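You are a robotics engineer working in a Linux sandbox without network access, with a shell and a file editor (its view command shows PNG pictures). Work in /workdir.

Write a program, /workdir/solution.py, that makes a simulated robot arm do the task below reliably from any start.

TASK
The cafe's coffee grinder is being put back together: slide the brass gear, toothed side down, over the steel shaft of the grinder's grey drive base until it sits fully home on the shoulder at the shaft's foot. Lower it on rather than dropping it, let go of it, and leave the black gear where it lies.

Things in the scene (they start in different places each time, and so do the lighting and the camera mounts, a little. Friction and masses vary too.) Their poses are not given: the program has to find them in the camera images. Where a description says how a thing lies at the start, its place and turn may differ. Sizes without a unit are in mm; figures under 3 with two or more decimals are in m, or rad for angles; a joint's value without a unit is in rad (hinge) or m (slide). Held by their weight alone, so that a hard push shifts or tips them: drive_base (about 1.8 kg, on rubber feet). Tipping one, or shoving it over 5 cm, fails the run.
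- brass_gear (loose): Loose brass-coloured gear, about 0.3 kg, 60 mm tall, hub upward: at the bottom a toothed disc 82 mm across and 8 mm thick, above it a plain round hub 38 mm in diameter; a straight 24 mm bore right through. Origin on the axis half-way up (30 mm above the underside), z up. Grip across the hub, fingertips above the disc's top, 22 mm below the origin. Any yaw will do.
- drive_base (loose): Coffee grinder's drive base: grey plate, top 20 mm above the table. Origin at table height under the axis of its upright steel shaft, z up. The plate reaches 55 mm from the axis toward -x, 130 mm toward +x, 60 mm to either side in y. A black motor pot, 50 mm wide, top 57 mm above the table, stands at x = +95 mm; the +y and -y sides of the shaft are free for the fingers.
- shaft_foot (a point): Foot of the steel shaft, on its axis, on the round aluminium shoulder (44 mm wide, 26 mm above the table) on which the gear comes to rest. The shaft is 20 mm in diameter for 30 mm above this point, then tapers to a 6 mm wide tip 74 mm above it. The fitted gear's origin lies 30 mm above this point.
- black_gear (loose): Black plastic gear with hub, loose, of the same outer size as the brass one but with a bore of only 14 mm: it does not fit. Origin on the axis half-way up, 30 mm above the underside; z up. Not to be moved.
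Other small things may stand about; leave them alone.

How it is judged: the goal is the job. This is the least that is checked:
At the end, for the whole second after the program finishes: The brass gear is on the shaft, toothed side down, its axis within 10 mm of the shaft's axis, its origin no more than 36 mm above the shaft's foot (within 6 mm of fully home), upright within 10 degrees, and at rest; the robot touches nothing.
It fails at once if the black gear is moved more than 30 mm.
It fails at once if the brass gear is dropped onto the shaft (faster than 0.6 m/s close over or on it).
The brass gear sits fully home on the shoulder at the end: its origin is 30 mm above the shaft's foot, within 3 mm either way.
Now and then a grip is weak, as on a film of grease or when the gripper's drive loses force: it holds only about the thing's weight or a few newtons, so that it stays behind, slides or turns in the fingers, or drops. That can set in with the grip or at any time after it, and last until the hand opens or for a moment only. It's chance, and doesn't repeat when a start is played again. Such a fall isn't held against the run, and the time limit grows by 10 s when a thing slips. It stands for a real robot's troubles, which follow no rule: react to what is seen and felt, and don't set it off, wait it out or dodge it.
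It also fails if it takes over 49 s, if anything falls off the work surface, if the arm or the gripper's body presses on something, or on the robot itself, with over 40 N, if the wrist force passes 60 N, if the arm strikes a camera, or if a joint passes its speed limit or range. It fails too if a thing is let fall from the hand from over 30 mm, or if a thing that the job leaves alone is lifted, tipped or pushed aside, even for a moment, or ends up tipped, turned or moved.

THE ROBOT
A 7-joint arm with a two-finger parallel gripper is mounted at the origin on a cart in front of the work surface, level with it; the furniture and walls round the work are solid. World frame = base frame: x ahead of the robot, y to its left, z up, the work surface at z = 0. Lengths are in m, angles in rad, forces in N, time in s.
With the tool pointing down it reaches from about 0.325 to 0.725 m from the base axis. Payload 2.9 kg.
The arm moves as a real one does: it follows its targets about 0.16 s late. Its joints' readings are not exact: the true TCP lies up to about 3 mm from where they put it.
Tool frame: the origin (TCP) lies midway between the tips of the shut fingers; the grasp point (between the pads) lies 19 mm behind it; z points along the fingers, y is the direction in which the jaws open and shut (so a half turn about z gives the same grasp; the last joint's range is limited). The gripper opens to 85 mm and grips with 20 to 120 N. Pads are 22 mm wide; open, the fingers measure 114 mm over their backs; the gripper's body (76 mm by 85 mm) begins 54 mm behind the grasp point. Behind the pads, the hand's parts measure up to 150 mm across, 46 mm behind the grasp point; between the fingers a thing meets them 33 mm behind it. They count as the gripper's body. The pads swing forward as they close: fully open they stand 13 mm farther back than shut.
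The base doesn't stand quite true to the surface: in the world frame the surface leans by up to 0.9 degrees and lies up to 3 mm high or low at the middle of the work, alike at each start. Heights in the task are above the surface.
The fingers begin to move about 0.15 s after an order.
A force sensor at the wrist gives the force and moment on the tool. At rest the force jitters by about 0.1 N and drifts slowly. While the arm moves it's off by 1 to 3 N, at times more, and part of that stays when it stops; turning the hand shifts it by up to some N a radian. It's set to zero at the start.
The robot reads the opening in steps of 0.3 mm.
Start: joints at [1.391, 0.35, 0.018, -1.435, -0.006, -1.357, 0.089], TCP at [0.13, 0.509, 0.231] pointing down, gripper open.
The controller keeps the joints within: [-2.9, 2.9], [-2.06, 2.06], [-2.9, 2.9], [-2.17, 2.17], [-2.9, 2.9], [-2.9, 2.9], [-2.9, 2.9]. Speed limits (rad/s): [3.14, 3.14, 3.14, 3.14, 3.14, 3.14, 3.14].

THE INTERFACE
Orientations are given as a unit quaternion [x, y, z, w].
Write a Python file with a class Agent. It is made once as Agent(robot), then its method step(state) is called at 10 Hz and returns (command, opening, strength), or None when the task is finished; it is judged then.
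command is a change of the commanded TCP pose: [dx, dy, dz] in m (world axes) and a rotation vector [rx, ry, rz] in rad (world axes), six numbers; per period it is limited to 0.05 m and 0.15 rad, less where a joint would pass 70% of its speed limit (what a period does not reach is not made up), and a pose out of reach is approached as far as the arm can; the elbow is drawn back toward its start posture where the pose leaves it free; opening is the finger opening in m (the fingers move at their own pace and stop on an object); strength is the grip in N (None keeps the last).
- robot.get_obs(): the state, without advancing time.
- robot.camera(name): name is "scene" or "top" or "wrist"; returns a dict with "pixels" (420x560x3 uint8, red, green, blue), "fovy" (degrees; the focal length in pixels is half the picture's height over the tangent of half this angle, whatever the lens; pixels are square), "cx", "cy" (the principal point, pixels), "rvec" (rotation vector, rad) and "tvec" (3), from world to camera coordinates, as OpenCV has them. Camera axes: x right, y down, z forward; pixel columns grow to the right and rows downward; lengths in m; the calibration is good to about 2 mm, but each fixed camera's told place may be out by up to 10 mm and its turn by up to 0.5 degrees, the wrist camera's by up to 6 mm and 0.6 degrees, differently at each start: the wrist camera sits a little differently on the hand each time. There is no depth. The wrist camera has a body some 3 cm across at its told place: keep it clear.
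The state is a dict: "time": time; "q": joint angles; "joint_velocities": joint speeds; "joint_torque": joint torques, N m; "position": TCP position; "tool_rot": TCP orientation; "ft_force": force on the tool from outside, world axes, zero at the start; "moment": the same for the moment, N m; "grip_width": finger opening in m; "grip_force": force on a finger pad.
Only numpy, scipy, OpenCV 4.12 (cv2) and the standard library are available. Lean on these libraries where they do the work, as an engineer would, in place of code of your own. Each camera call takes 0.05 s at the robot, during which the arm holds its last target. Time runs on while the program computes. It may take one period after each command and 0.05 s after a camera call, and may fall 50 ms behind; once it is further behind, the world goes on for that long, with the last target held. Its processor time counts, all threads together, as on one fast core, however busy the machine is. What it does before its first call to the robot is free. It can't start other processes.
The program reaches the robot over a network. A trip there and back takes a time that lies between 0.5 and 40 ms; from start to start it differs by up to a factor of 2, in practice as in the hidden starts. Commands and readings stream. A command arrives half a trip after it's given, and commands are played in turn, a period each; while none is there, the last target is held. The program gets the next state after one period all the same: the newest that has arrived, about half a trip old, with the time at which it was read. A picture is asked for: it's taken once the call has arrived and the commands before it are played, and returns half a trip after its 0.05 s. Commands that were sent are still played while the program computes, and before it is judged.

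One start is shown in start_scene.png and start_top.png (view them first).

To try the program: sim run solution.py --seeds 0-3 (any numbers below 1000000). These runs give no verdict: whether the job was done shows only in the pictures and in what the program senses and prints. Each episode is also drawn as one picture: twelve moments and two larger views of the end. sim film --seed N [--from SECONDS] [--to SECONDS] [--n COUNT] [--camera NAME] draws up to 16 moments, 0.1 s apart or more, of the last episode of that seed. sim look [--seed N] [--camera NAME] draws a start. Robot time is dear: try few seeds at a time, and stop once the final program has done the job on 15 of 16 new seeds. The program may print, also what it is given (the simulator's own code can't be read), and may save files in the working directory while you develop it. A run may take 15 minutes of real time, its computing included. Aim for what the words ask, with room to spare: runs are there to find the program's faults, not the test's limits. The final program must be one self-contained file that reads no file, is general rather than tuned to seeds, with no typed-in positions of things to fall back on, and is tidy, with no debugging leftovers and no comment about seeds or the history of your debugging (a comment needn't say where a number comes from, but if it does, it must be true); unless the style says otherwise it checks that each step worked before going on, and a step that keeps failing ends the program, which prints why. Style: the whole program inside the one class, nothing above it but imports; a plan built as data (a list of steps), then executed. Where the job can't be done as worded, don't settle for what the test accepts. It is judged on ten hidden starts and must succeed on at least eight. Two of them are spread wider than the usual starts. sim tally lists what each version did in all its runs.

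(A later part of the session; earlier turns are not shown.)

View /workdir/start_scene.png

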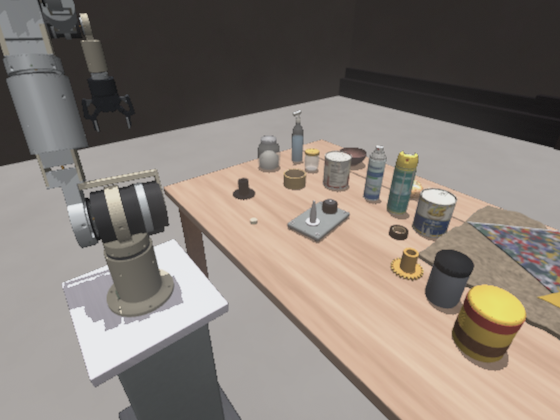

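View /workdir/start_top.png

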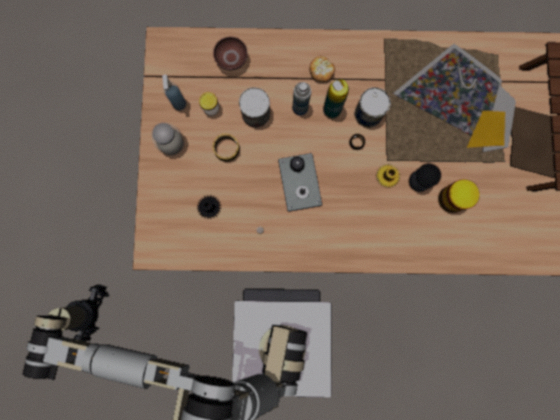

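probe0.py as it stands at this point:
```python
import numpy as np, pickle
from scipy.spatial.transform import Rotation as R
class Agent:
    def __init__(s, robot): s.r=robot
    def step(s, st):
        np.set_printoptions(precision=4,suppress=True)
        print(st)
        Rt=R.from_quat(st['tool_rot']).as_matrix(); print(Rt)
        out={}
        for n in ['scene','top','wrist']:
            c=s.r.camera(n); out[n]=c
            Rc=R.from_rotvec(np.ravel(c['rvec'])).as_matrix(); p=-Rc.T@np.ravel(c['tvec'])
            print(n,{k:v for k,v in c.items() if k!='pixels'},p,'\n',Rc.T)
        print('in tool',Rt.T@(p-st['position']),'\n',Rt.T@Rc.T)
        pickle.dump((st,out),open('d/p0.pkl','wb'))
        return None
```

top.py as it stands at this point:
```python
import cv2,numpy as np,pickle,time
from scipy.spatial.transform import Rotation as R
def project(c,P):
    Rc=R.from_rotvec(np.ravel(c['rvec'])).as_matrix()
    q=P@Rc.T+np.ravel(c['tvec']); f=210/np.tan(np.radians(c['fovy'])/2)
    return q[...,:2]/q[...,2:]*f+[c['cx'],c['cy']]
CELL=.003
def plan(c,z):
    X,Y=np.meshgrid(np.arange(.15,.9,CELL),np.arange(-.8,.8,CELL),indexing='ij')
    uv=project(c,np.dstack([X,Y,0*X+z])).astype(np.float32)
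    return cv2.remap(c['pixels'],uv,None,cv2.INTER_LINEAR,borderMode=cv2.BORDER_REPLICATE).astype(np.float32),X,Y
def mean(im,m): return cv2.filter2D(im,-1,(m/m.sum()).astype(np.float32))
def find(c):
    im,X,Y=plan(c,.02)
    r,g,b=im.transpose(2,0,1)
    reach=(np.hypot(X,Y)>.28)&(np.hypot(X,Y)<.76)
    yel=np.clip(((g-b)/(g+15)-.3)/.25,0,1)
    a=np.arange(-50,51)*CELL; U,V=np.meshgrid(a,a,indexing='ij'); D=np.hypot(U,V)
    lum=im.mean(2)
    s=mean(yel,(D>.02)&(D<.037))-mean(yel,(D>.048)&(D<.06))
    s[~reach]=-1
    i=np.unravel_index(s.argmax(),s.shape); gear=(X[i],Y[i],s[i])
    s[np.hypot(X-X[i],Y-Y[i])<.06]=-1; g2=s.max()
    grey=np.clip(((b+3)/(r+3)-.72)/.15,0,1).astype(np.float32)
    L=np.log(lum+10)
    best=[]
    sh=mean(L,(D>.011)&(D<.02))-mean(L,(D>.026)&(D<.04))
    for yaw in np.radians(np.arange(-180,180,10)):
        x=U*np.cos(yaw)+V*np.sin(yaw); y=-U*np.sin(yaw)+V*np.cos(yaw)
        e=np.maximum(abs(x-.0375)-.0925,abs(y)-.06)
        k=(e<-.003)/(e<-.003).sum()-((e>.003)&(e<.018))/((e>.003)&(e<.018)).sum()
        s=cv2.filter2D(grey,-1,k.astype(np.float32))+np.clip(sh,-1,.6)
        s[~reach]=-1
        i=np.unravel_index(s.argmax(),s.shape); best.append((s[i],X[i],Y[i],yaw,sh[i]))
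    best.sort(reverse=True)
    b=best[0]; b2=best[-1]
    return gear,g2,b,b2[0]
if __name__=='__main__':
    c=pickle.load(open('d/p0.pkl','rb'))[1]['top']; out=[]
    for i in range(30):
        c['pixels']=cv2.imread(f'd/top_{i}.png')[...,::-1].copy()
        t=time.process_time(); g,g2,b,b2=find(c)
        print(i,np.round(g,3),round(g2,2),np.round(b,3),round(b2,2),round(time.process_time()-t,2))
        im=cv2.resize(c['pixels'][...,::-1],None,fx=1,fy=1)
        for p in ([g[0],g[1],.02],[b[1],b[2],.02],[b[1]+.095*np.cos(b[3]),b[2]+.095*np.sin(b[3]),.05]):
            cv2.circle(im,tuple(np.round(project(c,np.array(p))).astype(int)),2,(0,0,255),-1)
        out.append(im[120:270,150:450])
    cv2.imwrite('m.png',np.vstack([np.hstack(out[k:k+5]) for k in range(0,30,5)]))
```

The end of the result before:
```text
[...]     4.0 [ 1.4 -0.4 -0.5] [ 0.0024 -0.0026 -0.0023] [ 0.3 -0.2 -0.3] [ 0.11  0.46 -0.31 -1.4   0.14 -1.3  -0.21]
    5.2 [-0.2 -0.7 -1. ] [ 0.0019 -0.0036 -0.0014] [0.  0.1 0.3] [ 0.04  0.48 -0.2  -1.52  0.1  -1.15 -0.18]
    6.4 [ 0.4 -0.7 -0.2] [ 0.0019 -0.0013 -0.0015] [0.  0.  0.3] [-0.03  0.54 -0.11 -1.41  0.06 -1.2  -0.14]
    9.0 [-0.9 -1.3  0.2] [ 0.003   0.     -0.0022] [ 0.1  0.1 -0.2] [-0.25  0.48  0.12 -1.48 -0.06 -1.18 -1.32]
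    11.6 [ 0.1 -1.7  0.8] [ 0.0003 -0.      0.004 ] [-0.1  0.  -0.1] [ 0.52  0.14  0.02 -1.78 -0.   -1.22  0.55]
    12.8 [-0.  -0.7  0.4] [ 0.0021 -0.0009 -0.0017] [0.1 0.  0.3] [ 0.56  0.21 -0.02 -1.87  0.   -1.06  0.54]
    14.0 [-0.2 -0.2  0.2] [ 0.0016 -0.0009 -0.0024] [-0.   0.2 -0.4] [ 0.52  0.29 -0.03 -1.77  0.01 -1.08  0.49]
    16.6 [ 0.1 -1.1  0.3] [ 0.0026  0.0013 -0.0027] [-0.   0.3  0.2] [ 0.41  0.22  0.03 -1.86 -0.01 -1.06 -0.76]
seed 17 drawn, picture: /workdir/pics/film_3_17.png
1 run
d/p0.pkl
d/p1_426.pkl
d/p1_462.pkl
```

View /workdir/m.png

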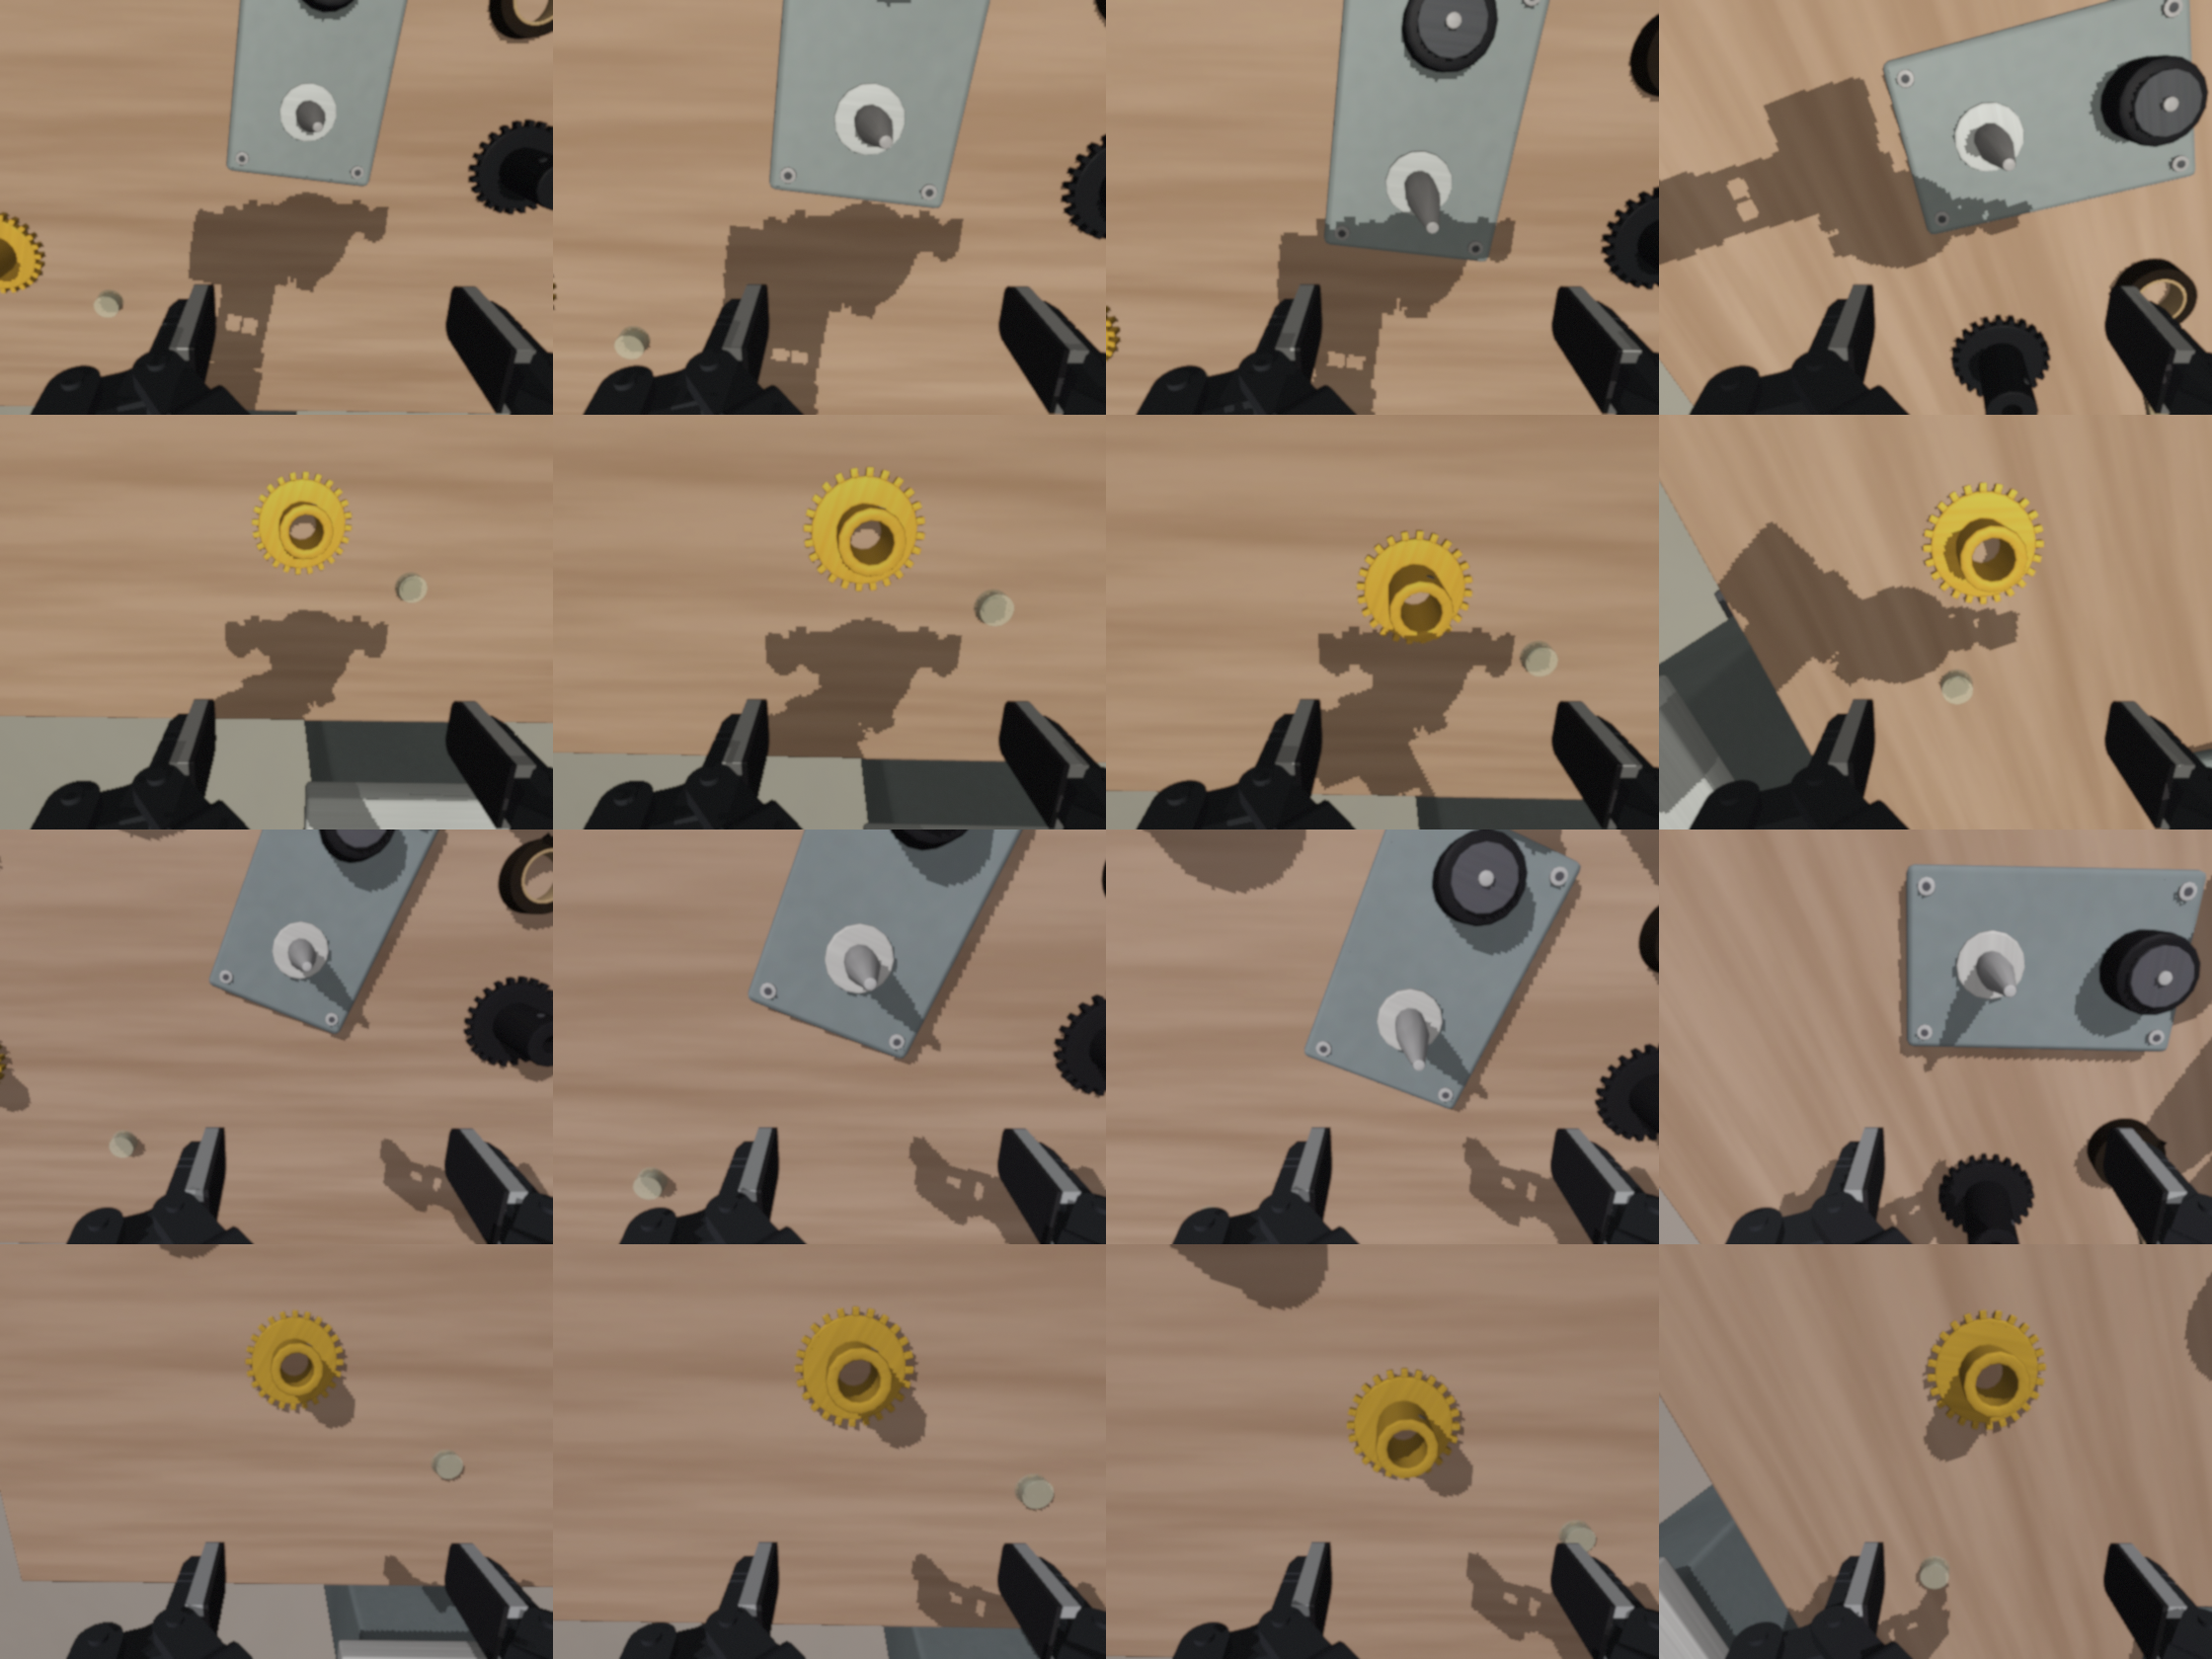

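```bash
cd /workdir; cat > fit.py <<'E'
import cv2,numpy as np,pickle,time,glob
from top import project
from scipy.optimize import least_squares
from scipy.spatial.transform import Rotation as R
np.set_printoptions(precision=1,suppress=True,linewidth=150)
A=np.linspace(0,2*np.pi,72,endpoint=False); N=np.c_[np.cos(A),np.sin(A)]
M=np.vstack([np.c_[r*N,np.full(72,z)] for r,z in((.041,0),(.041,.008),(.019,.06))])
def outline(c,p):
    im=cv2.resize(c['pixels'],None,fx=2,fy=2,interpolation=cv2.INTER_LINEAR).astype(np.float32)
    r,g,b=cv2.split(im)
    m=((g-b)/(g+15)>.45).astype(np.uint8)
    n,l,st,ce=cv2.connectedComponentsWithStats(m)
    k=1+st[1:,4].argmax()
    h=cv2.convexHull(cv2.findNonZero((l==k).astype(np.uint8)))[:,0]/2-.25
    return (h@N.T).max(0)+.2
def gear(views,p,tilt=False):
    H=[outline(c,p) for c in views]
    def res(x):
        P=R.from_rotvec([x[3],x[4],0]).apply(M)+x[:3]
        return np.concatenate([(project(c,P)@N.T).max(0)-h for c,h in zip(views,H)]+[x[3:]*(1 if tilt else 1e3)])
    s=least_squares(res,np.r_[p,0,0],loss='soft_l1',f_scale=.5,x_scale=[.001]*3+[.02]*2)
    return s.x,np.abs(s.fun).mean()
def shaft(c,p):
    cell=.0005; a=np.arange(-130,131)*cell
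    X,Y=np.meshgrid(p[0]+a,p[1]+a,indexing='ij')
    uv=project(c,np.dstack([X,Y,0*X+.026])).astype(np.float32)
    L=np.log(cv2.remap(c['pixels'].astype(np.float32).mean(2),uv,None,cv2.INTER_LINEAR,borderMode=cv2.BORDER_REPLICATE)+5)
    D=np.hypot(*np.meshgrid(a[70:-70],a[70:-70]))
    i_=(D>.017)&(D<.021); o=(D>.023)&(D<.027)
    s=cv2.filter2D(L,-1,(i_/i_.sum()-o/o.sum()).astype(np.float32))
    i=np.unravel_index(s.argmax(),s.shape); ctr=np.array([X[i],Y[i]])
    rr=np.arange(.017,.027,.0001)
    P=ctr+rr[None,:,None]*N[:,None]
    uv=project(c,np.dstack([P,np.full(P.shape[:2],.026)])).astype(np.float32)
    prof=cv2.remap(c['pixels'].astype(np.float32).mean(2),uv,None,cv2.INTER_CUBIC)
    from scipy.ndimage import gaussian_filter1d as gf
    d=gf(prof,5,axis=1,order=1); k=d.argmin(1)
    E=ctr+rr[k,None]*N
    f=least_squares(lambda x:np.linalg.norm(E-x[:2],axis=1)-x[2],np.r_[ctr,.022],loss='cauchy',f_scale=.0003)
    return f.x*1000,(abs(f.fun)<.0006).mean(),s.max()
if __name__=='__main__':
  for f in sorted(glob.glob('d/p1_*')):
    L=pickle.load(open(f,'rb'))[0]
    for tag,st,c in L[1:]:
        Rt=R.from_quat(st['tool_rot']).as_matrix(); Rc=R.from_rotvec(c['rvec']).as_matrix(); cp=-Rc.T@c['tvec']
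        p=st['position']+Rt[:,0]*.03; t=time.time()
        if tag=='base': print(tag,*shaft(c,p),cp*1000,Rt.T@(cp-st['position'])*1000,round(time.time()-t,3))
        else:
            for tl in (0,1):
                x,e=gear([c],np.r_[p[:2],0],tl); print(tag,x[:3]*1000,np.degrees(x[3:]),round(e,2),round(time.time()-t,3),end=' | ')
            print()
    x,e=gear([l[2] for l in L[5:8]],np.r_[p[:2],0],1); print(x[:3]*1000,np.degrees(x[3:]),e)
E
python3 fit.py
```

```text
base [ 574.9 -104.5   21.7] 1.0 0.27219704 [606.1 -76.6 343. ] [  83.4  -21.3 -143.8] 0.054
base [ 574.4 -104.8   21.8] 0.9722222222222222 0.25584236 [604.7 -77.  281.3] [  83.5  -21.3 -142.7] 0.023
base [ 573.3 -104.    21.8] 0.8333333333333334 0.23612404 [645.2 -77.  282.6] [  83.6  -21.2 -143. ] 0.027
base [ 575.3 -102.3   21.8] 0.8888888888888888 0.21456416 [555.7 -50.5 283.2] [  83.6  -21.4 -143.2] 0.029
gear [439.4 176.1  -1.2] [0. 0.] 0.14 0.04 | gear [439.4 176.2  -0.7] [ 2.4 -0. ] 0.13 0.076 | 
gear [439.7 175.8   0.3] [0. 0.] 0.15 0.027 | gear [439.7 175.8   0.4] [0.8 0.5] 0.14 0.056 | 
gear [439.  176.2  -0.8] [ 0. -0.] 0.18 0.028 | gear [439.  176.2  -0.7] [0.8 0.1] 0.18 0.063 | 
gear [440.3 178.7   0.8] [ 0. -0.] 0.21 0.027 | gear [440.4 178.7   0.8] [ 0.2 -1.6] 0.19 0.057 | 
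[439.5 176.1   0.1] [1.5 0.3] 0.30781702967213637
base [574.6 -92.3  21.6] 0.9861111111111112 0.33842573 [612.1 -70.6 343. ] [  83.4  -21.2 -143.7] 0.021
base [574.4 -92.2  21.6] 0.9861111111111112 0.35178626 [610.7 -71.  281.4] [  83.5  -21.3 -142.7] 0.018
base [ 663.4 -134.4   20.2] 1.0 0.5687045 [651.2 -71.  282.8] [  83.6  -21.3 -143.1] 0.019
base [582.5 -95.5  21.6] 0.9305555555555556 0.2941641 [561.7 -44.4 283.2] [  83.5  -21.4 -143.2] 0.018
gear [469.3 218.1  -9.2] [-0. -0.] 0.18 0.025 | gear [469.5 218.1  -8. ] [-0.3 -5. ] 0.15 0.058 | 
gear [469.8 218.3  -7. ] [-0. -0.] 0.18 0.028 | gear [469.9 218.3  -6.3] [-1.2 -3. ] 0.15 0.057 | 
gear [468.9 218.4  -7.6] [-0.  0.] 0.25 0.027 | gear [468.9 218.4  -7.6] [-0.8 -0.1] 0.25 0.057 | 
gear [479.1 214.7  -6.5] [-0. -0.] 0.18 0.026 | gear [479.2 214.7  -7. ] [-1.2 -1.9] 0.15 0.052 | 
[469.5 218.3  -7. ] [-0.4 -0.5] 0.37218783469401817
```

```bash
cd /workdir; cat > solution.py <<'E'
import cv2
import numpy as np
from scipy.ndimage import gaussian_filter1d
from scipy.optimize import least_squares
from scipy.spatial.transform import Rotation


class Agent:
    """Fits the brass gear onto the shaft of the grinder's drive base.

    The top camera finds gear and base roughly. The wrist camera measures the shaft, the gear
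    on the table and the gear in the hand, so that its mounting error cancels. The gear is
    lowered by feel. Each step of the plan is a generator that yields one motion command per
    period and raises Failed if its check doesn't pass.

    A gear pose is a pair: the centre of its underside, and its axis (towards the hub).
    """

    class Failed(Exception):
        """A step's check didn't pass."""

    class Dropped(Failed):
        """The gear is no longer in the hand."""

    # The things (m).
    DISC_RADIUS, DISC_HEIGHT = 0.041, 0.008
    HUB_RADIUS, GEAR_HEIGHT = 0.019, 0.060
    SHOULDER_RADIUS, SHOULDER_Z, TIP_Z = 0.022, 0.026, 0.100
    PLATE_X, PLATE_HALF_WIDTH, POT_X = (-0.055, 0.130), 0.060, 0.095

    # Handling (m, N, rad, s).
    PERIOD = 0.1
    OPENING, STRENGTH = 0.070, 30.0
    GRIP_HEIGHT = 0.031     # TCP above the gear's underside; keeps the shaft's tip off the palm
    CARRY_Z = 0.130         # gear's underside; clears the tip even if the gear slides
    LOOK_Z = 0.160          # TCP while travelling empty and looking
    NEAREST, FARTHEST = 0.335, 0.725
    TOUCH = 5.0             # rise in force that counts as contact
    LEVEL, STEEPEST = np.radians(6), np.radians(35)

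    CELL = 0.003            # grid of the overhead map
    UP = np.array([0.0, 0.0, 1.0])
    ANGLES = np.linspace(0, 2 * np.pi, 72, endpoint=False)
    CIRCLE = np.c_[np.cos(ANGLES), np.sin(ANGLES)]

    def __init__(self, robot):
        cv2.setNumThreads(1)
        self.robot = robot
        self.plan = [
            # step, step to go on from if it fails, failures allowed
            (self.survey, self.survey, 2),
            (self.measure_shaft, self.survey, 2),
            (self.measure_gear, self.search_gear, 2),
            (self.grasp, self.measure_gear, 3),
            (self.lift, self.measure_gear, 3),
            (self.carry, self.carry, 2),
            (self.lower, self.carry, 2),
            (self.release, self.release, 1),
            (self.confirm, self.measure_gear, 2),
        ]
        self.detours = {self.search_gear: self.measure_gear}
        rims = [(self.DISC_RADIUS, 0), (self.DISC_RADIUS, self.DISC_HEIGHT),
                (self.HUB_RADIUS, self.GEAR_HEIGHT)]
        self.gear_model = np.vstack([self.at_height(r * self.CIRCLE, z) for r, z in rims])
        self.state = None
        self.opening = self.OPENING
        self.target = self.target_rot = None    # commanded TCP pose
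        self.park = self.park_rot = None        # start pose, out of the top camera's way
        self.mount = None                       # wrist camera's told pose in the tool frame
        self.mount_error = np.zeros(3)          # correction to its place, tool frame
        self.height_known = False
        self.map_shift = np.zeros(2)            # from the overhead map to the wrist camera's world
        self.clutter = self.shaft = self.base_yaw = None
        self.gear = None                        # gear pose in the world, as last seen
        self.held = None                        # gear pose in the tool frame while it is held
        self.grasp_yaw = None
        self.script = self.execute()

    def step(self, state):
        self.state = state
        command = next(self.script, None)
        return None if command is None else (command, self.opening, self.STRENGTH)

    def execute(self):
        """Runs the plan. A step may return the step to go on from."""
        self.resync()
        self.park, self.park_rot = self.target, self.target_rot
        order = [entry[0] for entry in self.plan]
        failures = dict.fromkeys(order, 0)
        index = 0
        while index < len(order):
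            action, fallback, allowed = self.plan[index]
            try:
                jump = yield from action()
                index = order.index(jump) if jump else index + 1
            except self.Failed as reason:
                failures[action] += 1
                print(f"{self.state['time']:.1f} s: {action.__name__} failed: {reason}")
                if failures[action] > allowed:
                    print(f"Giving up: {action.__name__} keeps failing ({reason}).")
                    return
                if isinstance(reason, self.Dropped):
                    fallback = self.measure_gear
                if fallback in self.detours:
                    yield from fallback()
                    fallback = self.detours[fallback]
                index = order.index(fallback)
        print(f"{self.state['time']:.1f} s: the gear is home.")

    # ---------------------------------------------------------------- steps

    def survey(self):
        """Finds base and gear from above."""
        yield from self.clear_view()
        view = self.robot.camera("top")
        xy = self.grid((0.15, -0.8), (0.9, 0.8), self.CELL)
        image = self.rectify(view, xy, 0.02)
        self.shaft, self.base_yaw = self.spot_base(image, xy)
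        gear = self.spot_gear(image, xy)
        self.gear = (np.r_[gear, 0], self.UP)
        busy = np.maximum(self.greyness(image), self.brassiness(image))
        busy[np.linalg.norm(xy - gear, axis=2) < self.DISC_RADIUS + 0.012] = 0
        self.clutter = xy[busy > 0.5]
        self.map_shift = np.zeros(2)

    def measure_shaft(self):
        """Looks straight down on the shoulder twice, with a quarter turn of the hand between.
        The two disagree by the camera's mounting error, which is solved for with the place."""
        bearing = np.arctan2(self.shaft[1], self.shaft[0])
        guess, rows, seen = self.shaft, [], []
        for yaw in (bearing + np.pi / 2, bearing):
            rot = self.hand(yaw)
            yield from self.view_from(guess, rot, (0.068, -0.02))
            guess = self.fit_shoulder(self.look(), guess)
            rows.append(np.c_[np.eye(2), -rot.as_matrix()[:2, :2]])
            seen.append(guess)
        shaft, error = np.linalg.solve(np.vstack(rows), np.concatenate(seen)).reshape(2, 2)
        if np.linalg.norm(error) > 0.016:
            raise self.Failed("the two views of the shaft disagree")
        self.mount_error[:2] += error
        self.map_shift = shaft - self.shaft
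        self.shaft = shaft
        self.gear = (self.gear[0] + np.r_[self.map_shift, 0], self.UP)

    def measure_gear(self):
        """Measures the loose gear from two places, ending above it."""
        yield from self.rise()
        self.opening = self.OPENING
        self.grasp_yaw = self.freest_yaw(self.gear[0][:2])
        rot = self.hand(self.grasp_yaw)
        yield from self.view_from(self.gear[0][:2], rot, (0.045, 0.0))
        first = self.look()
        xy = self.grid(self.gear[0][:2] - 0.2, self.gear[0][:2] + 0.2, self.CELL)
        rough = np.r_[self.spot_gear(self.rectify(first, xy, 0.02), xy), 0.01]
        yield from self.view_from(rough[:2], rot, (-0.005, 0.0), self.TIP_Z + 0.025)
        place, axis = self.fit_gear([first, self.look()], (rough, self.UP), reach=0.03)
        if not self.height_known:
            if abs(place[2]) > 0.02:
                raise self.Failed("what looks like the gear doesn't stand on the table")
            self.mount_error[2] += place[2]
            place[2], self.height_known = 0.0, True
        self.gear = (place, axis)
        if self.is_home(self.gear):
            return self.confirm
        if self.tilt(axis) > self.STEEPEST:
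            raise self.Failed("the gear has fallen over and can't be gripped hub upward")
        if np.linalg.norm(place[:2]) > self.FARTHEST + 0.02:
            raise self.Failed("the gear is out of reach")

    def search_gear(self):
        """Detour: looks for a lost gear with the top camera."""
        yield from self.clear_view()
        xy = self.grid((0.15, -0.8), (0.9, 0.8), self.CELL)
        try:
            found = self.spot_gear(self.rectify(self.robot.camera("top"), xy, 0.02), xy)
            self.gear = (np.r_[found + self.map_shift, 0], self.UP)
        except self.Failed as reason:
            print(f"top camera: {reason}")

    def grasp(self):
        """Comes down along the gear's axis and closes on the hub."""
        place, axis = self.gear
        rot = self.turn_onto(self.UP, axis) * self.hand(self.freest_yaw(place[:2]))
        above = place + axis * (self.GEAR_HEIGHT + 0.015)
        if (rot * self.target_rot.inv()).magnitude() > 0.2:
            yield from self.move(np.r_[above[:2], max(above[2], self.target[2])], rot)
        yield from self.move(above, rot)
        yield from self.settle()
        yield from self.move(place + axis * self.GRIP_HEIGHT, rot, speed=0.06, guard=10.0)
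        yield from self.settle()
        self.opening = 0.0
        yield from self.wait_for_fingers()
        width, force = self.state["grip_width"], self.state["grip_force"]
        if abs(width - 2 * self.HUB_RADIUS) > 0.005 or force < 0.5 * self.STRENGTH:
            yield from self.let_go()
            raise self.Failed(f"poor grip ({width * 1000:.0f} mm, {force:.0f} N)")
        self.held = self.to_tool(self.gear, self.tcp())
        yield from self.look_at_held()

    def lift(self):
        """Lifts a little, and only goes higher if the gear came along without sliding."""
        start, before = self.target, self.held[0]
        along = -self.target_rot.apply(self.UP)
        yield from self.move(start + 0.02 * along, self.target_rot, speed=0.08)
        yield from self.wait(3)
        yield from self.look_at_held()
        slide = np.linalg.norm(self.held[0] - before)
        if slide > 0.005:
            yield from self.feel_down(start[2], 0.02)
            yield from self.let_go()
            raise self.Failed(f"the gear slid {slide * 1000:.0f} mm in the fingers")

    def carry(self):
        """Brings the gear, upright, over the shaft, and lines it up by what the camera sees."""
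        height = self.CARRY_Z - self.held_in_world()[0][2]
        yield from self.move(self.target + height * self.UP, self.target_rot)
        yield from self.move(*self.pose_over_shaft(self.CARRY_Z))
        for _ in range(4):
            yield from self.settle()
            yield from self.look_at_held()
            place, axis = self.held_in_world()
            if np.linalg.norm(place[:2] - self.shaft) < 0.001 and self.tilt(axis) < self.LEVEL:
                return
            yield from self.move(*self.pose_over_shaft(max(place[2], self.TIP_Z + 0.015)))
        raise self.Failed("the gear won't stay lined up with the shaft")

    def lower(self):
        """Lowers the gear in stages, seeing after each where it hangs, until the shoulder
        bears it."""
        stages = [(self.TIP_Z + 0.008, 0.05), (self.SHOULDER_Z + 0.035, 0.03),
                  (self.SHOULDER_Z + 0.009, 0.03), (self.SHOULDER_Z - 0.015, 0.007)]
        for z, speed in stages:
            drop = self.held_in_world()[0][2] - z
            touched = yield from self.feel_down(self.target[2] - drop, speed)
            yield from self.wait(2)
            yield from self.look_at_held()
            if touched and self.is_home(self.held_in_world()):
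                return
            if touched:
                raise self.Failed("the gear catches before it is home")
        if not self.is_home(self.held_in_world()):
            raise self.Failed("the shoulder was never felt")

    def release(self):
        """Opens the hand and draws it straight up."""
        yield from self.let_go()
        yield from self.rise()

    def confirm(self):
        """Sees that the gear, left alone, sits on the shoulder."""
        yield from self.view_from(self.shaft, self.target_rot, (0.0, 0.0))
        home = (np.r_[self.shaft, self.SHOULDER_Z], self.UP)
        self.gear = self.fit_gear([self.look()], home, reach=0.02)
        if not self.is_home(self.gear):
            raise self.Failed("the gear isn't seen on the shoulder")

    # ---------------------------------------------------------------- gear and hand

    def is_home(self, gear):
        place, axis = gear
        return (np.linalg.norm(place[:2] - self.shaft) < 0.008
                and abs(place[2] - self.SHOULDER_Z) < 0.009 and self.tilt(axis) < 2 * self.LEVEL)

    def tcp(self):
        return np.array(self.state["position"]), Rotation.from_quat(self.state["tool_rot"])

    @staticmethod
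    def to_tool(gear, tcp):
        position, rot = tcp
        return rot.inv().apply(gear[0] - position), rot.inv().apply(gear[1])

    def held_in_world(self, tcp=None):
        position, rot = tcp or self.tcp()
        return position + rot.apply(self.held[0]), rot.apply(self.held[1])

    def pose_over_shaft(self, z):
        """TCP pose with the held gear upright on the shaft's axis, its underside at z, and the
        fingers on the shaft's free sides."""
        bearing = np.arctan2(self.shaft[1], self.shaft[0])
        rot = self.hand(bearing + (self.base_yaw - bearing + np.pi / 2) % np.pi - np.pi / 2)
        axis = rot.apply(self.held[1])
        if self.tilt(axis) > self.LEVEL:
            rot = self.turn_onto(axis, self.UP) * rot
        return np.r_[self.shaft, z] - rot.apply(self.held[0]), rot

    def freest_yaw(self, xy):
        """Hand yaw for a grip at xy that keeps the fingers' backs clear of other things."""
        pot = self.shaft + self.POT_X * np.array([np.cos(self.base_yaw), np.sin(self.base_yaw)])
        points = np.vstack([self.shaft, pot, self.clutter + self.map_shift]) - xy
        weights = np.r_[3000, 3000, np.ones(len(self.clutter))]
        turns = np.radians(np.arange(-75, 76, 15))
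        yaws = np.arctan2(xy[1], xy[0]) + turns
        costs = 10 * turns ** 2
        for k, yaw in enumerate(yaws):
            x, y, _ = self.hand(yaw).inv().apply(self.at_height(points, 0)).T
            costs[k] += weights @ np.exp(-((x / 0.03) ** 2 + ((abs(y) - 0.055) / 0.03) ** 2))
        return yaws[costs.argmin()]

    def check_grip(self):
        if self.held is not None and self.state["grip_width"] < 2 * self.HUB_RADIUS - 0.012:
            self.gear, self.held = self.held_in_world(), None
            raise self.Dropped("the gear slipped out of the fingers")

    def look_at_held(self):
        """Updates the gear's pose in the hand."""
        for attempt in range(3):
            self.check_grip()
            view = self.look()
            try:
                gear = self.fit_gear([view], self.held_in_world(view["tcp"]), reach=0.02)
            except self.Failed as reason:
                print(f"gear in the hand: {reason}")
                yield from self.wait(2)
                continue
            held = self.to_tool(gear, view["tcp"])
            if held[0][2] > self.GEAR_HEIGHT + 0.005:
                self.gear, self.held = gear, None
                raise self.Dropped("the gear is below the fingers")
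            self.held = held
            return
        self.check_grip()
        raise self.Failed("the gear can't be made out in the hand")

    def let_go(self):
        if self.held is not None:
            self.gear, self.held = self.held_in_world(), None
        self.opening = self.OPENING
        yield from self.wait_for_fingers()
        if self.state["grip_width"] < self.OPENING - 0.01:
            raise self.Failed("the fingers don't open")

    def wait_for_fingers(self):
        yield from self.wait(3)
        for _ in range(15):
            before = self.state["grip_width"]
            yield from self.wait(1)
            if abs(self.state["grip_width"] - before) < 0.0005:
                break
        yield from self.wait(1)

    # ---------------------------------------------------------------- motion

    @staticmethod
    def hand(yaw):
        """Tool pointing down, its x axis (the camera's side) at the given yaw."""
        return Rotation.from_euler("xz", [np.pi, yaw])

    @staticmethod
    def turn_onto(start, goal):
        return Rotation.align_vectors([goal], [start])[0]

    @staticmethod
    def tilt(axis):
        return np.arccos(np.clip(axis[2], -1, 1))

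    def resync(self):
        self.target, self.target_rot = self.tcp()

    def command(self, shift, turn=(0.0, 0.0, 0.0)):
        self.target = self.target + shift
        self.target_rot = Rotation.from_rotvec(turn) * self.target_rot
        yield np.r_[shift, turn]
        self.check_grip()

    def wait(self, periods):
        for _ in range(periods):
            yield from self.command(np.zeros(3))

    def move(self, position, rot, speed=0.35, guard=25.0):
        """Smooth straight move with the given peak speed; backs off if it meets a force."""
        shift = position - self.target
        turn = (rot * self.target_rot.inv()).as_rotvec()
        distance = np.linalg.norm(shift)
        duration = max(1.5 * distance / speed, np.sqrt(6 * distance / 1.2),
                       1.5 * np.linalg.norm(turn) / 1.3, self.PERIOD)
        t = np.linspace(0, 1, int(np.ceil(duration / self.PERIOD)) + 1)
        rest = np.array(self.state["ft_force"])
        for share in np.diff(t * t * (3 - 2 * t)):
            yield from self.command(share * shift, share * turn)
            if np.linalg.norm(self.state["ft_force"] - rest) > guard:
                yield from self.command(self.tcp()[0] - self.target + 0.003 * self.UP)
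                yield from self.wait(3)
                raise self.Failed("the hand met something on its way")

    def settle(self):
        """Waits for the arm to stop and makes up what it fell short of its target."""
        goal, goal_rot = self.target, self.target_rot
        for attempt in range(2):
            yield from self.wait(3)
            for _ in range(8):
                if np.abs(self.state["joint_velocities"]).max() < 0.02:
                    break
                yield from self.wait(1)
            position, rot = self.tcp()
            close = (np.linalg.norm(goal - position) < 0.002
                     and (goal_rot * rot.inv()).magnitude() < 0.01)
            self.resync()
            if close or attempt:
                return
            yield from self.move(goal, goal_rot)

    def rise(self):
        if self.target[2] < self.LOOK_Z - 0.01:
            yield from self.move(np.r_[self.target[:2], self.LOOK_Z], self.target_rot, speed=0.2)

    def clear_view(self):
        if np.linalg.norm(self.target - self.park) > 0.01:
            yield from self.rise()
            yield from self.move(np.r_[self.target[:2], self.park[2]], self.target_rot)
            yield from self.move(self.park, self.park_rot)
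            yield from self.settle()

    def view_from(self, xy, rot, offset, z=LOOK_Z):
        """Stops with xy at the given offset in the tool frame, as far as the reach allows."""
        place = xy - rot.apply(np.r_[offset, 0])[:2]
        radius = np.linalg.norm(place)
        place *= np.clip(radius, self.NEAREST, self.FARTHEST) / radius
        yield from self.move(np.r_[place, z], rot)
        yield from self.settle()

    def feel_down(self, z, speed):
        """Lowers the TCP to z, giving way to sideways forces. Returns whether it was stopped
        by contact, in which case the load is eased again."""
        rest = np.array(self.state["ft_force"])
        while self.target[2] > z + 1e-6:
            force = self.state["ft_force"] - rest
            if force[2] > self.TOUCH:
                yield from self.command((self.tcp()[0][2] - self.target[2]) * self.UP)
                return True
            side = np.linalg.norm(force[:2])
            give = force[:2] / max(side, 1) * np.clip((side - 2.5) * 1e-4, 0, 6e-4)
            pace = speed if side < self.TOUCH else min(speed, 0.005)
            yield from self.command(np.r_[give, -min(pace * self.PERIOD, self.target[2] - z)])
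        return False

    # ---------------------------------------------------------------- vision

    def look(self):
        """Wrist picture, its pose corrected for the mounting error, with the TCP's pose then."""
        view = dict(self.robot.camera("wrist"))
        camera_rot = Rotation.from_rotvec(np.ravel(view["rvec"])).inv()
        camera = -camera_rot.apply(np.ravel(view["tvec"]))
        if self.mount is None:
            position, rot = self.tcp()
            self.mount = (rot.inv().apply(camera - position), rot.inv() * camera_rot)
        rot = camera_rot * self.mount[1].inv()
        view["tcp"] = (camera - rot.apply(self.mount[0]), rot)
        view["tvec"] = -camera_rot.inv().apply(camera + rot.apply(self.mount_error))
        return view

    @staticmethod
    def at_height(xy, z):
        return np.concatenate([xy, np.full(xy.shape[:-1] + (1,), z)], axis=-1)

    @staticmethod
    def grid(low, high, cell):
        axes = [np.arange(a, b, cell) for a, b in zip(low, high)]
        return np.dstack(np.meshgrid(*axes, indexing="ij"))

    @staticmethod
    def project(view, points):
        focal = view["pixels"].shape[0] / 2 / np.tan(np.radians(view["fovy"]) / 2)
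        rot = Rotation.from_rotvec(np.ravel(view["rvec"])).as_matrix()
        local = points @ rot.T + np.ravel(view["tvec"])
        return focal * local[..., :2] / local[..., 2:] + (view["cx"], view["cy"])

    def rectify(self, view, xy, z):
        """The picture's colours at the points xy of the plane at height z."""
        pixels = self.project(view, self.at_height(xy, z)).astype(np.float32)
        return cv2.remap(view["pixels"].astype(np.float32), pixels, None, cv2.INTER_LINEAR,
                         borderMode=cv2.BORDER_REPLICATE)

    @staticmethod
    def contrast(image, inside, outside):
        """At each place, the image's mean under one mask less its mean under the other."""
        kernel = inside / inside.sum() - outside / outside.sum()
        return cv2.filter2D(image, -1, kernel.astype(np.float32))

    def ring_contrast(self, image, cell, inside, outside):
        steps = np.arange(-int(outside[1] / cell), int(outside[1] / cell) + 1) * cell
        radius = np.hypot(*np.meshgrid(steps, steps))
        return self.contrast(image, *[(radius >= a) & (radius < b) for a, b in (inside, outside)])

    @staticmethod
    def yellowness(image):
        return (image[..., 1] - image[..., 2]) / (image[..., 1] + 15)

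    def brassiness(self, image):
        """0 on the table, 1 on brass."""
        yellow = self.yellowness(image)
        table = np.clip(np.median(yellow), 0.15, 0.35)
        return np.clip((yellow - table - 0.1) / 0.2, 0, 1).astype(np.float32)

    @staticmethod
    def greyness(image):
        """0 on the wooden table, 1 on grey or black."""
        return np.clip(((image[..., 2] + 3) / (image[..., 0] + 3) - 0.72) / 0.15, 0, 1)

    def best_in_reach(self, score, xy):
        radius = np.linalg.norm(xy, axis=2)
        score = np.where((radius > self.NEAREST - 0.06) & (radius < self.FARTHEST + 0.03), score, -1)
        cell = np.unravel_index(score.argmax(), score.shape)
        return score[cell], xy[cell]

    def spot_gear(self, image, xy):
        """A brass disc of the gear's size with none around it."""
        score = self.ring_contrast(self.brassiness(image), self.CELL, (0.014, 0.037), (0.048, 0.06))
        quality, place = self.best_in_reach(score, xy)
        if quality < 0.4:
            raise self.Failed("no brass gear in sight")
        return place

    def spot_base(self, image, xy):
        """A grey rectangle with a bright shoulder and a dark pot. Returns shaft place and yaw."""
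        grey, light = self.greyness(image), np.log(image.mean(axis=2) + 10)
        shoulder = np.minimum(self.ring_contrast(light, self.CELL, (0.011, 0.02), (0.026, 0.04)), 0.4)
        dark = np.clip(-self.ring_contrast(light, self.CELL, (0, 0.022), (0.03, 0.045)), 0, 0.4)
        steps = np.arange(-55, 56) * self.CELL
        u, v = np.meshgrid(steps, steps, indexing="ij")
        middle, half_length = np.mean(self.PLATE_X), np.ptp(self.PLATE_X) / 2
        found = []
        for yaw in np.radians(np.arange(-180, 180, 10)):
            cos, sin = np.cos(yaw), np.sin(yaw)
            outside = np.maximum(abs(u * cos + v * sin - middle) - half_length,
                                 abs(v * cos - u * sin) - self.PLATE_HALF_WIDTH)
            plate = self.contrast(grey, outside < -0.003, (outside > 0.003) & (outside < 0.018))
            pot = np.roll(dark, np.rint(np.array([cos, sin]) * -self.POT_X / self.CELL).astype(int), (0, 1))
            found.append((*self.best_in_reach(plate + shoulder + 0.5 * pot, xy), yaw))
        quality, place, yaw = max(found, key=lambda entry: entry[0])
        if quality < 0.7:
            raise self.Failed("no drive base in sight")
        return place, yaw

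    def fit_shoulder(self, view, guess):
        """Centre of the bright shoulder near the guess, from a circle fitted to its edge."""
        cell, radius = 0.001, self.SHOULDER_RADIUS
        xy = self.grid(guess - 0.075, guess + 0.075, cell)
        light = self.rectify(view, xy, self.SHOULDER_Z).mean(axis=2)
        score = self.ring_contrast(light, cell, (radius - 0.005, radius - 0.001),
                                   (radius + 0.001, radius + 0.005))
        score[np.linalg.norm(xy - guess, axis=2) > 0.045] = -np.inf
        centre = xy[np.unravel_index(score.argmax(), score.shape)]
        rays = centre + np.arange(radius - 0.005, radius + 0.005, 1e-4)[:, None] * self.CIRCLE[:, None]
        slope = gaussian_filter1d(self.rectify(view, rays, self.SHOULDER_Z).mean(axis=2), 5, order=1)
        edge = rays[np.arange(len(rays)), slope.argmin(axis=1)]
        fit = least_squares(lambda x: np.linalg.norm(edge - x[:2], axis=1) - x[2],
                            np.r_[centre, radius], loss="cauchy", f_scale=3e-4)
        if np.mean(abs(fit.fun) < 6e-4) < 0.5 or abs(fit.x[2] - radius) > 0.0015:
            raise self.Failed("the shaft's shoulder can't be made out")
        return fit.x[:2]

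    def model_pixels(self, view, place, lean):
        return self.project(view, Rotation.from_rotvec(np.r_[lean, 0]).apply(self.gear_model) + place)

    def brass_extent(self, view, place, lean, reach):
        """How far the brass within reach of the expected outline extends in each direction of
        the picture, and for which directions that edge is in plain view."""
        image = view["pixels"].astype(np.float32)
        expected = self.model_pixels(view, place, lean)
        region = np.full(image.shape[:2], 255, np.uint8)
        cv2.fillConvexPoly(region, cv2.convexHull(np.rint(expected).astype(np.int32)), 0)
        scale = np.ptp(expected[:len(self.CIRCLE), 0]) / (2 * self.DISC_RADIUS)
        near = cv2.distanceTransform(region, cv2.DIST_L2, 3) < reach * scale
        yellow = self.yellowness(image)
        if not near.any():
            raise self.Failed("the gear's place is out of the picture")
        brass, table = np.percentile(yellow[near], 92), np.clip(np.median(yellow), 0.15, 0.35)
        mask = (near & (yellow > (brass + table) / 2)).astype(np.uint8)
        _, labels, stats, _ = cv2.connectedComponentsWithStats(mask)
        mask &= stats[labels, cv2.CC_STAT_AREA] > 60
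        if brass < table + 0.15 or mask.sum() < 500:
            raise self.Failed("no brass where the gear should be")
        hull = cv2.convexHull(cv2.findNonZero(mask))[:, 0]
        extents = hull @ self.CIRCLE.T
        beyond = hull[extents.argmax(axis=0)] + 3 * self.CIRCLE
        in_picture = np.all((beyond > 0) & (beyond < np.array(mask.shape[::-1]) - 1), axis=1)
        return extents.max(axis=0) + 0.1, in_picture

    def fit_gear(self, views, guess, reach):
        """Gear pose whose outline matches the brass in the pictures. Brass that falls short of
        the outline may be hidden, and counts for less. A slight lean is taken as none."""
        place, lean = guess[0], self.turn_onto(self.UP, guess[1]).as_rotvec()[:2]
        outlines = [self.brass_extent(view, place, lean, reach) for view in views]

        def misfit(place, lean):
            return np.concatenate([
                ((self.model_pixels(view, place, lean) @ self.CIRCLE.T).max(axis=0) - extent)[usable]
                for view, (extent, usable) in zip(views, outlines)])

        def solve(function, start):
            for loss in ("soft_l1", "cauchy"):
                fit = least_squares(function, start, loss=loss, f_scale=0.6, max_nfev=15,
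                                    x_scale=[0.001, 0.001, 0.001, 0.02, 0.02][:len(start)])
                start = fit.x
            return fit

        fit = solve(lambda x: misfit(x[:3], x[3:]), np.r_[place, lean])
        lean = fit.x[3:]
        if np.linalg.norm(lean) < self.LEVEL:
            lean = np.zeros(2)
            fit = solve(lambda x: misfit(x, lean), fit.x[:3])
        if np.mean(abs(fit.fun) < 1.5) < 0.6:
            raise self.Failed("the brass in the picture doesn't match the gear")
        return fit.x[:3], Rotation.from_rotvec(np.r_[lean, 0]).apply(self.UP)
E
cat > mkdbg.py <<'E'
import sys
src=open('solution.py').read().replace('class Agent:','class Base:')
src+='''
import pickle,os,time
np.set_printoptions(precision=1,suppress=True,linewidth=170)
class Agent(Base):
    def __init__(s,r):
        s.tr=[];s.shots=[];s.cur=''
        super().__init__(r)
    def step(s,st):
        f=s.script.gi_yieldfrom
        n=f.__name__ if f else ''
        if n!=s.cur: print('--',round(st['time'],1),n); s.cur=n
        s.tr.append((n,st,s.target))
        HOOK
        o=super().step(st)
        if o is None or st['time']>47 and not hasattr(s,'saved'):
            s.saved=1
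            k=len([f for f in os.listdir('d') if f.startswith('r_')])
            pickle.dump((s.tr,s.shots),open('d/r_%03d.pkl'%k,'wb')); print('saved',k,'mount',s.mount_error*1000,'shaft',s.shaft*1000)
        return o
    def fit_gear(s,views,guess,reach):
        t=time.process_time()
        try: g=super().fit_gear(views,guess,reach)
        except s.Failed: s.shots.append((views,guess,reach,None)); raise
        s.shots.append((views,guess,reach,g))
        h=s.to_tool(g,views[-1]['tcp'])
        print('   t %.1f gear'%s.state['time'],g[0]*1000,'tilt %.1f'%np.degrees(s.tilt(g[1])),'tool',h[0]*1000,'F',s.state['ft_force'],'w %.1f gf %.0f'%(s.state['grip_width']*1000,s.state['grip_force']),'%.2fs'%(time.process_time()-t))
        return g
'''.replace('HOOK',sys.argv[1] if len(sys.argv)>1 else 'pass')
open('dbg.py','w').write(src)
E
cat > t_top.py <<'E'
import pickle,cv2,numpy as np,time
from solution import Agent
a=Agent(None); c=pickle.load(open('d/p0.pkl','rb'))[1]['top']; out=[]
xy=a.grid((0.15,-0.8),(0.9,0.8),a.CELL)
ob=a.best_in_reach; Q=[]
def spy(s,xy):
    q,p=ob(s,xy); s2=np.where(np.linalg.norm(xy-p,axis=2)<.06,-1,s); Q.append((q,ob(s2,xy)[0])); return q,p
a.best_in_reach=spy
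for i in range(30):
    c['pixels']=cv2.imread(f'd/top_{i}.png')[...,::-1].copy(); im=a.rectify(c,xy,.02)
    Q.clear(); b,y=a.spot_base(im,xy); qb=max(Q); g=a.spot_gear(im,xy); print(i,np.round(qb,2),np.round(Q[-1],2),np.median(a.yellowness(im)).round(2),np.degrees(y).round())
    im=c['pixels'][...,::-1].copy()
    for p in ([*g,.02],[*b,.02],[b[0]+.095*np.cos(y),b[1]+.095*np.sin(y),.05]): cv2.circle(im,tuple(np.round(a.project(c,np.array(p))).astype(int)),2,(0,0,255),-1)
    out.append(im[120:270,150:450])
cv2.imwrite('m.png',np.vstack([np.hstack(out[k:k+5]) for k in range(0,30,5)]))
E
python3 t_top.py
```

View /workdir/m.png

```text
0 [1.45 0.8 ] [0.99 0.55] 0.16 -20.0
1 [1.51 0.86] [0.98 0.39] 0.2 20.0
2 [1.29 0.82] [0.99 0.47] 0.17 -20.0
3 [1.43 0.92] [0.98 0.42] 0.14 0.0
4 [1.29 0.8 ] [0.99 0.56] 0.17 -20.0
5 [1.42 0.91] [0.97 0.56] 0.18 -10.0
6 [1.28 0.7 ] [0.94 0.46] 0.14 -10.0
7 [1.42 0.91] [1.   0.53] 0.16 -10.0
8 [1.41 0.9 ] [0.97 0.55] 0.21 10.0
9 [1.32 0.92] [0.98 0.52] 0.17 10.0
10 [1.54 0.92] [1.   0.57] 0.16 -10.0
11 [1.44 0.78] [0.98 0.58] 0.15 -20.0
12 [1.34 0.9 ] [0.99 0.57] 0.15 -20.0
13 [1.54 0.77] [0.99 0.13] 0.15 -10.0
14 [1.4  0.88] [0.99 0.51] 0.16 20.0
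15 [1.31 0.78] [0.97 0.23] 0.17 -20.0
16 [1.29 0.91] [1.   0.53] 0.17 -10.0
17 [1.29 0.62] [0.98 0.09] 0.21 0.0
18 [1.48 0.75] [0.98 0.51] 0.17 -20.0
19 [1.58 0.87] [0.95 0.56] 0.16 -20.0
20 [1.45 0.6 ] [0.98 0.43] 0.16 0.0
21 [1.4  0.92] [0.95 0.57] 0.14 -20.0
22 [1.28 0.9 ] [0.97 0.59] 0.16 10.0
23 [1.59 0.73] [0.98 0.59] 0.19 -20.0
24 [1.32 0.93] [0.98 0.28] 0.15 0.0
25 [1.38 0.55] [0.96 0.5 ] 0.16 -10.0
26 [1.53 0.89] [0.97 0.51] 0.14 10.0
27 [1.37 0.92] [0.98 0.53] 0.17 -10.0
28 [1.48 0.86] [0.99 0.55] 0.12 -20.0
29 [1.6  0.89] [1.   0.56] 0.17 -10.0
```

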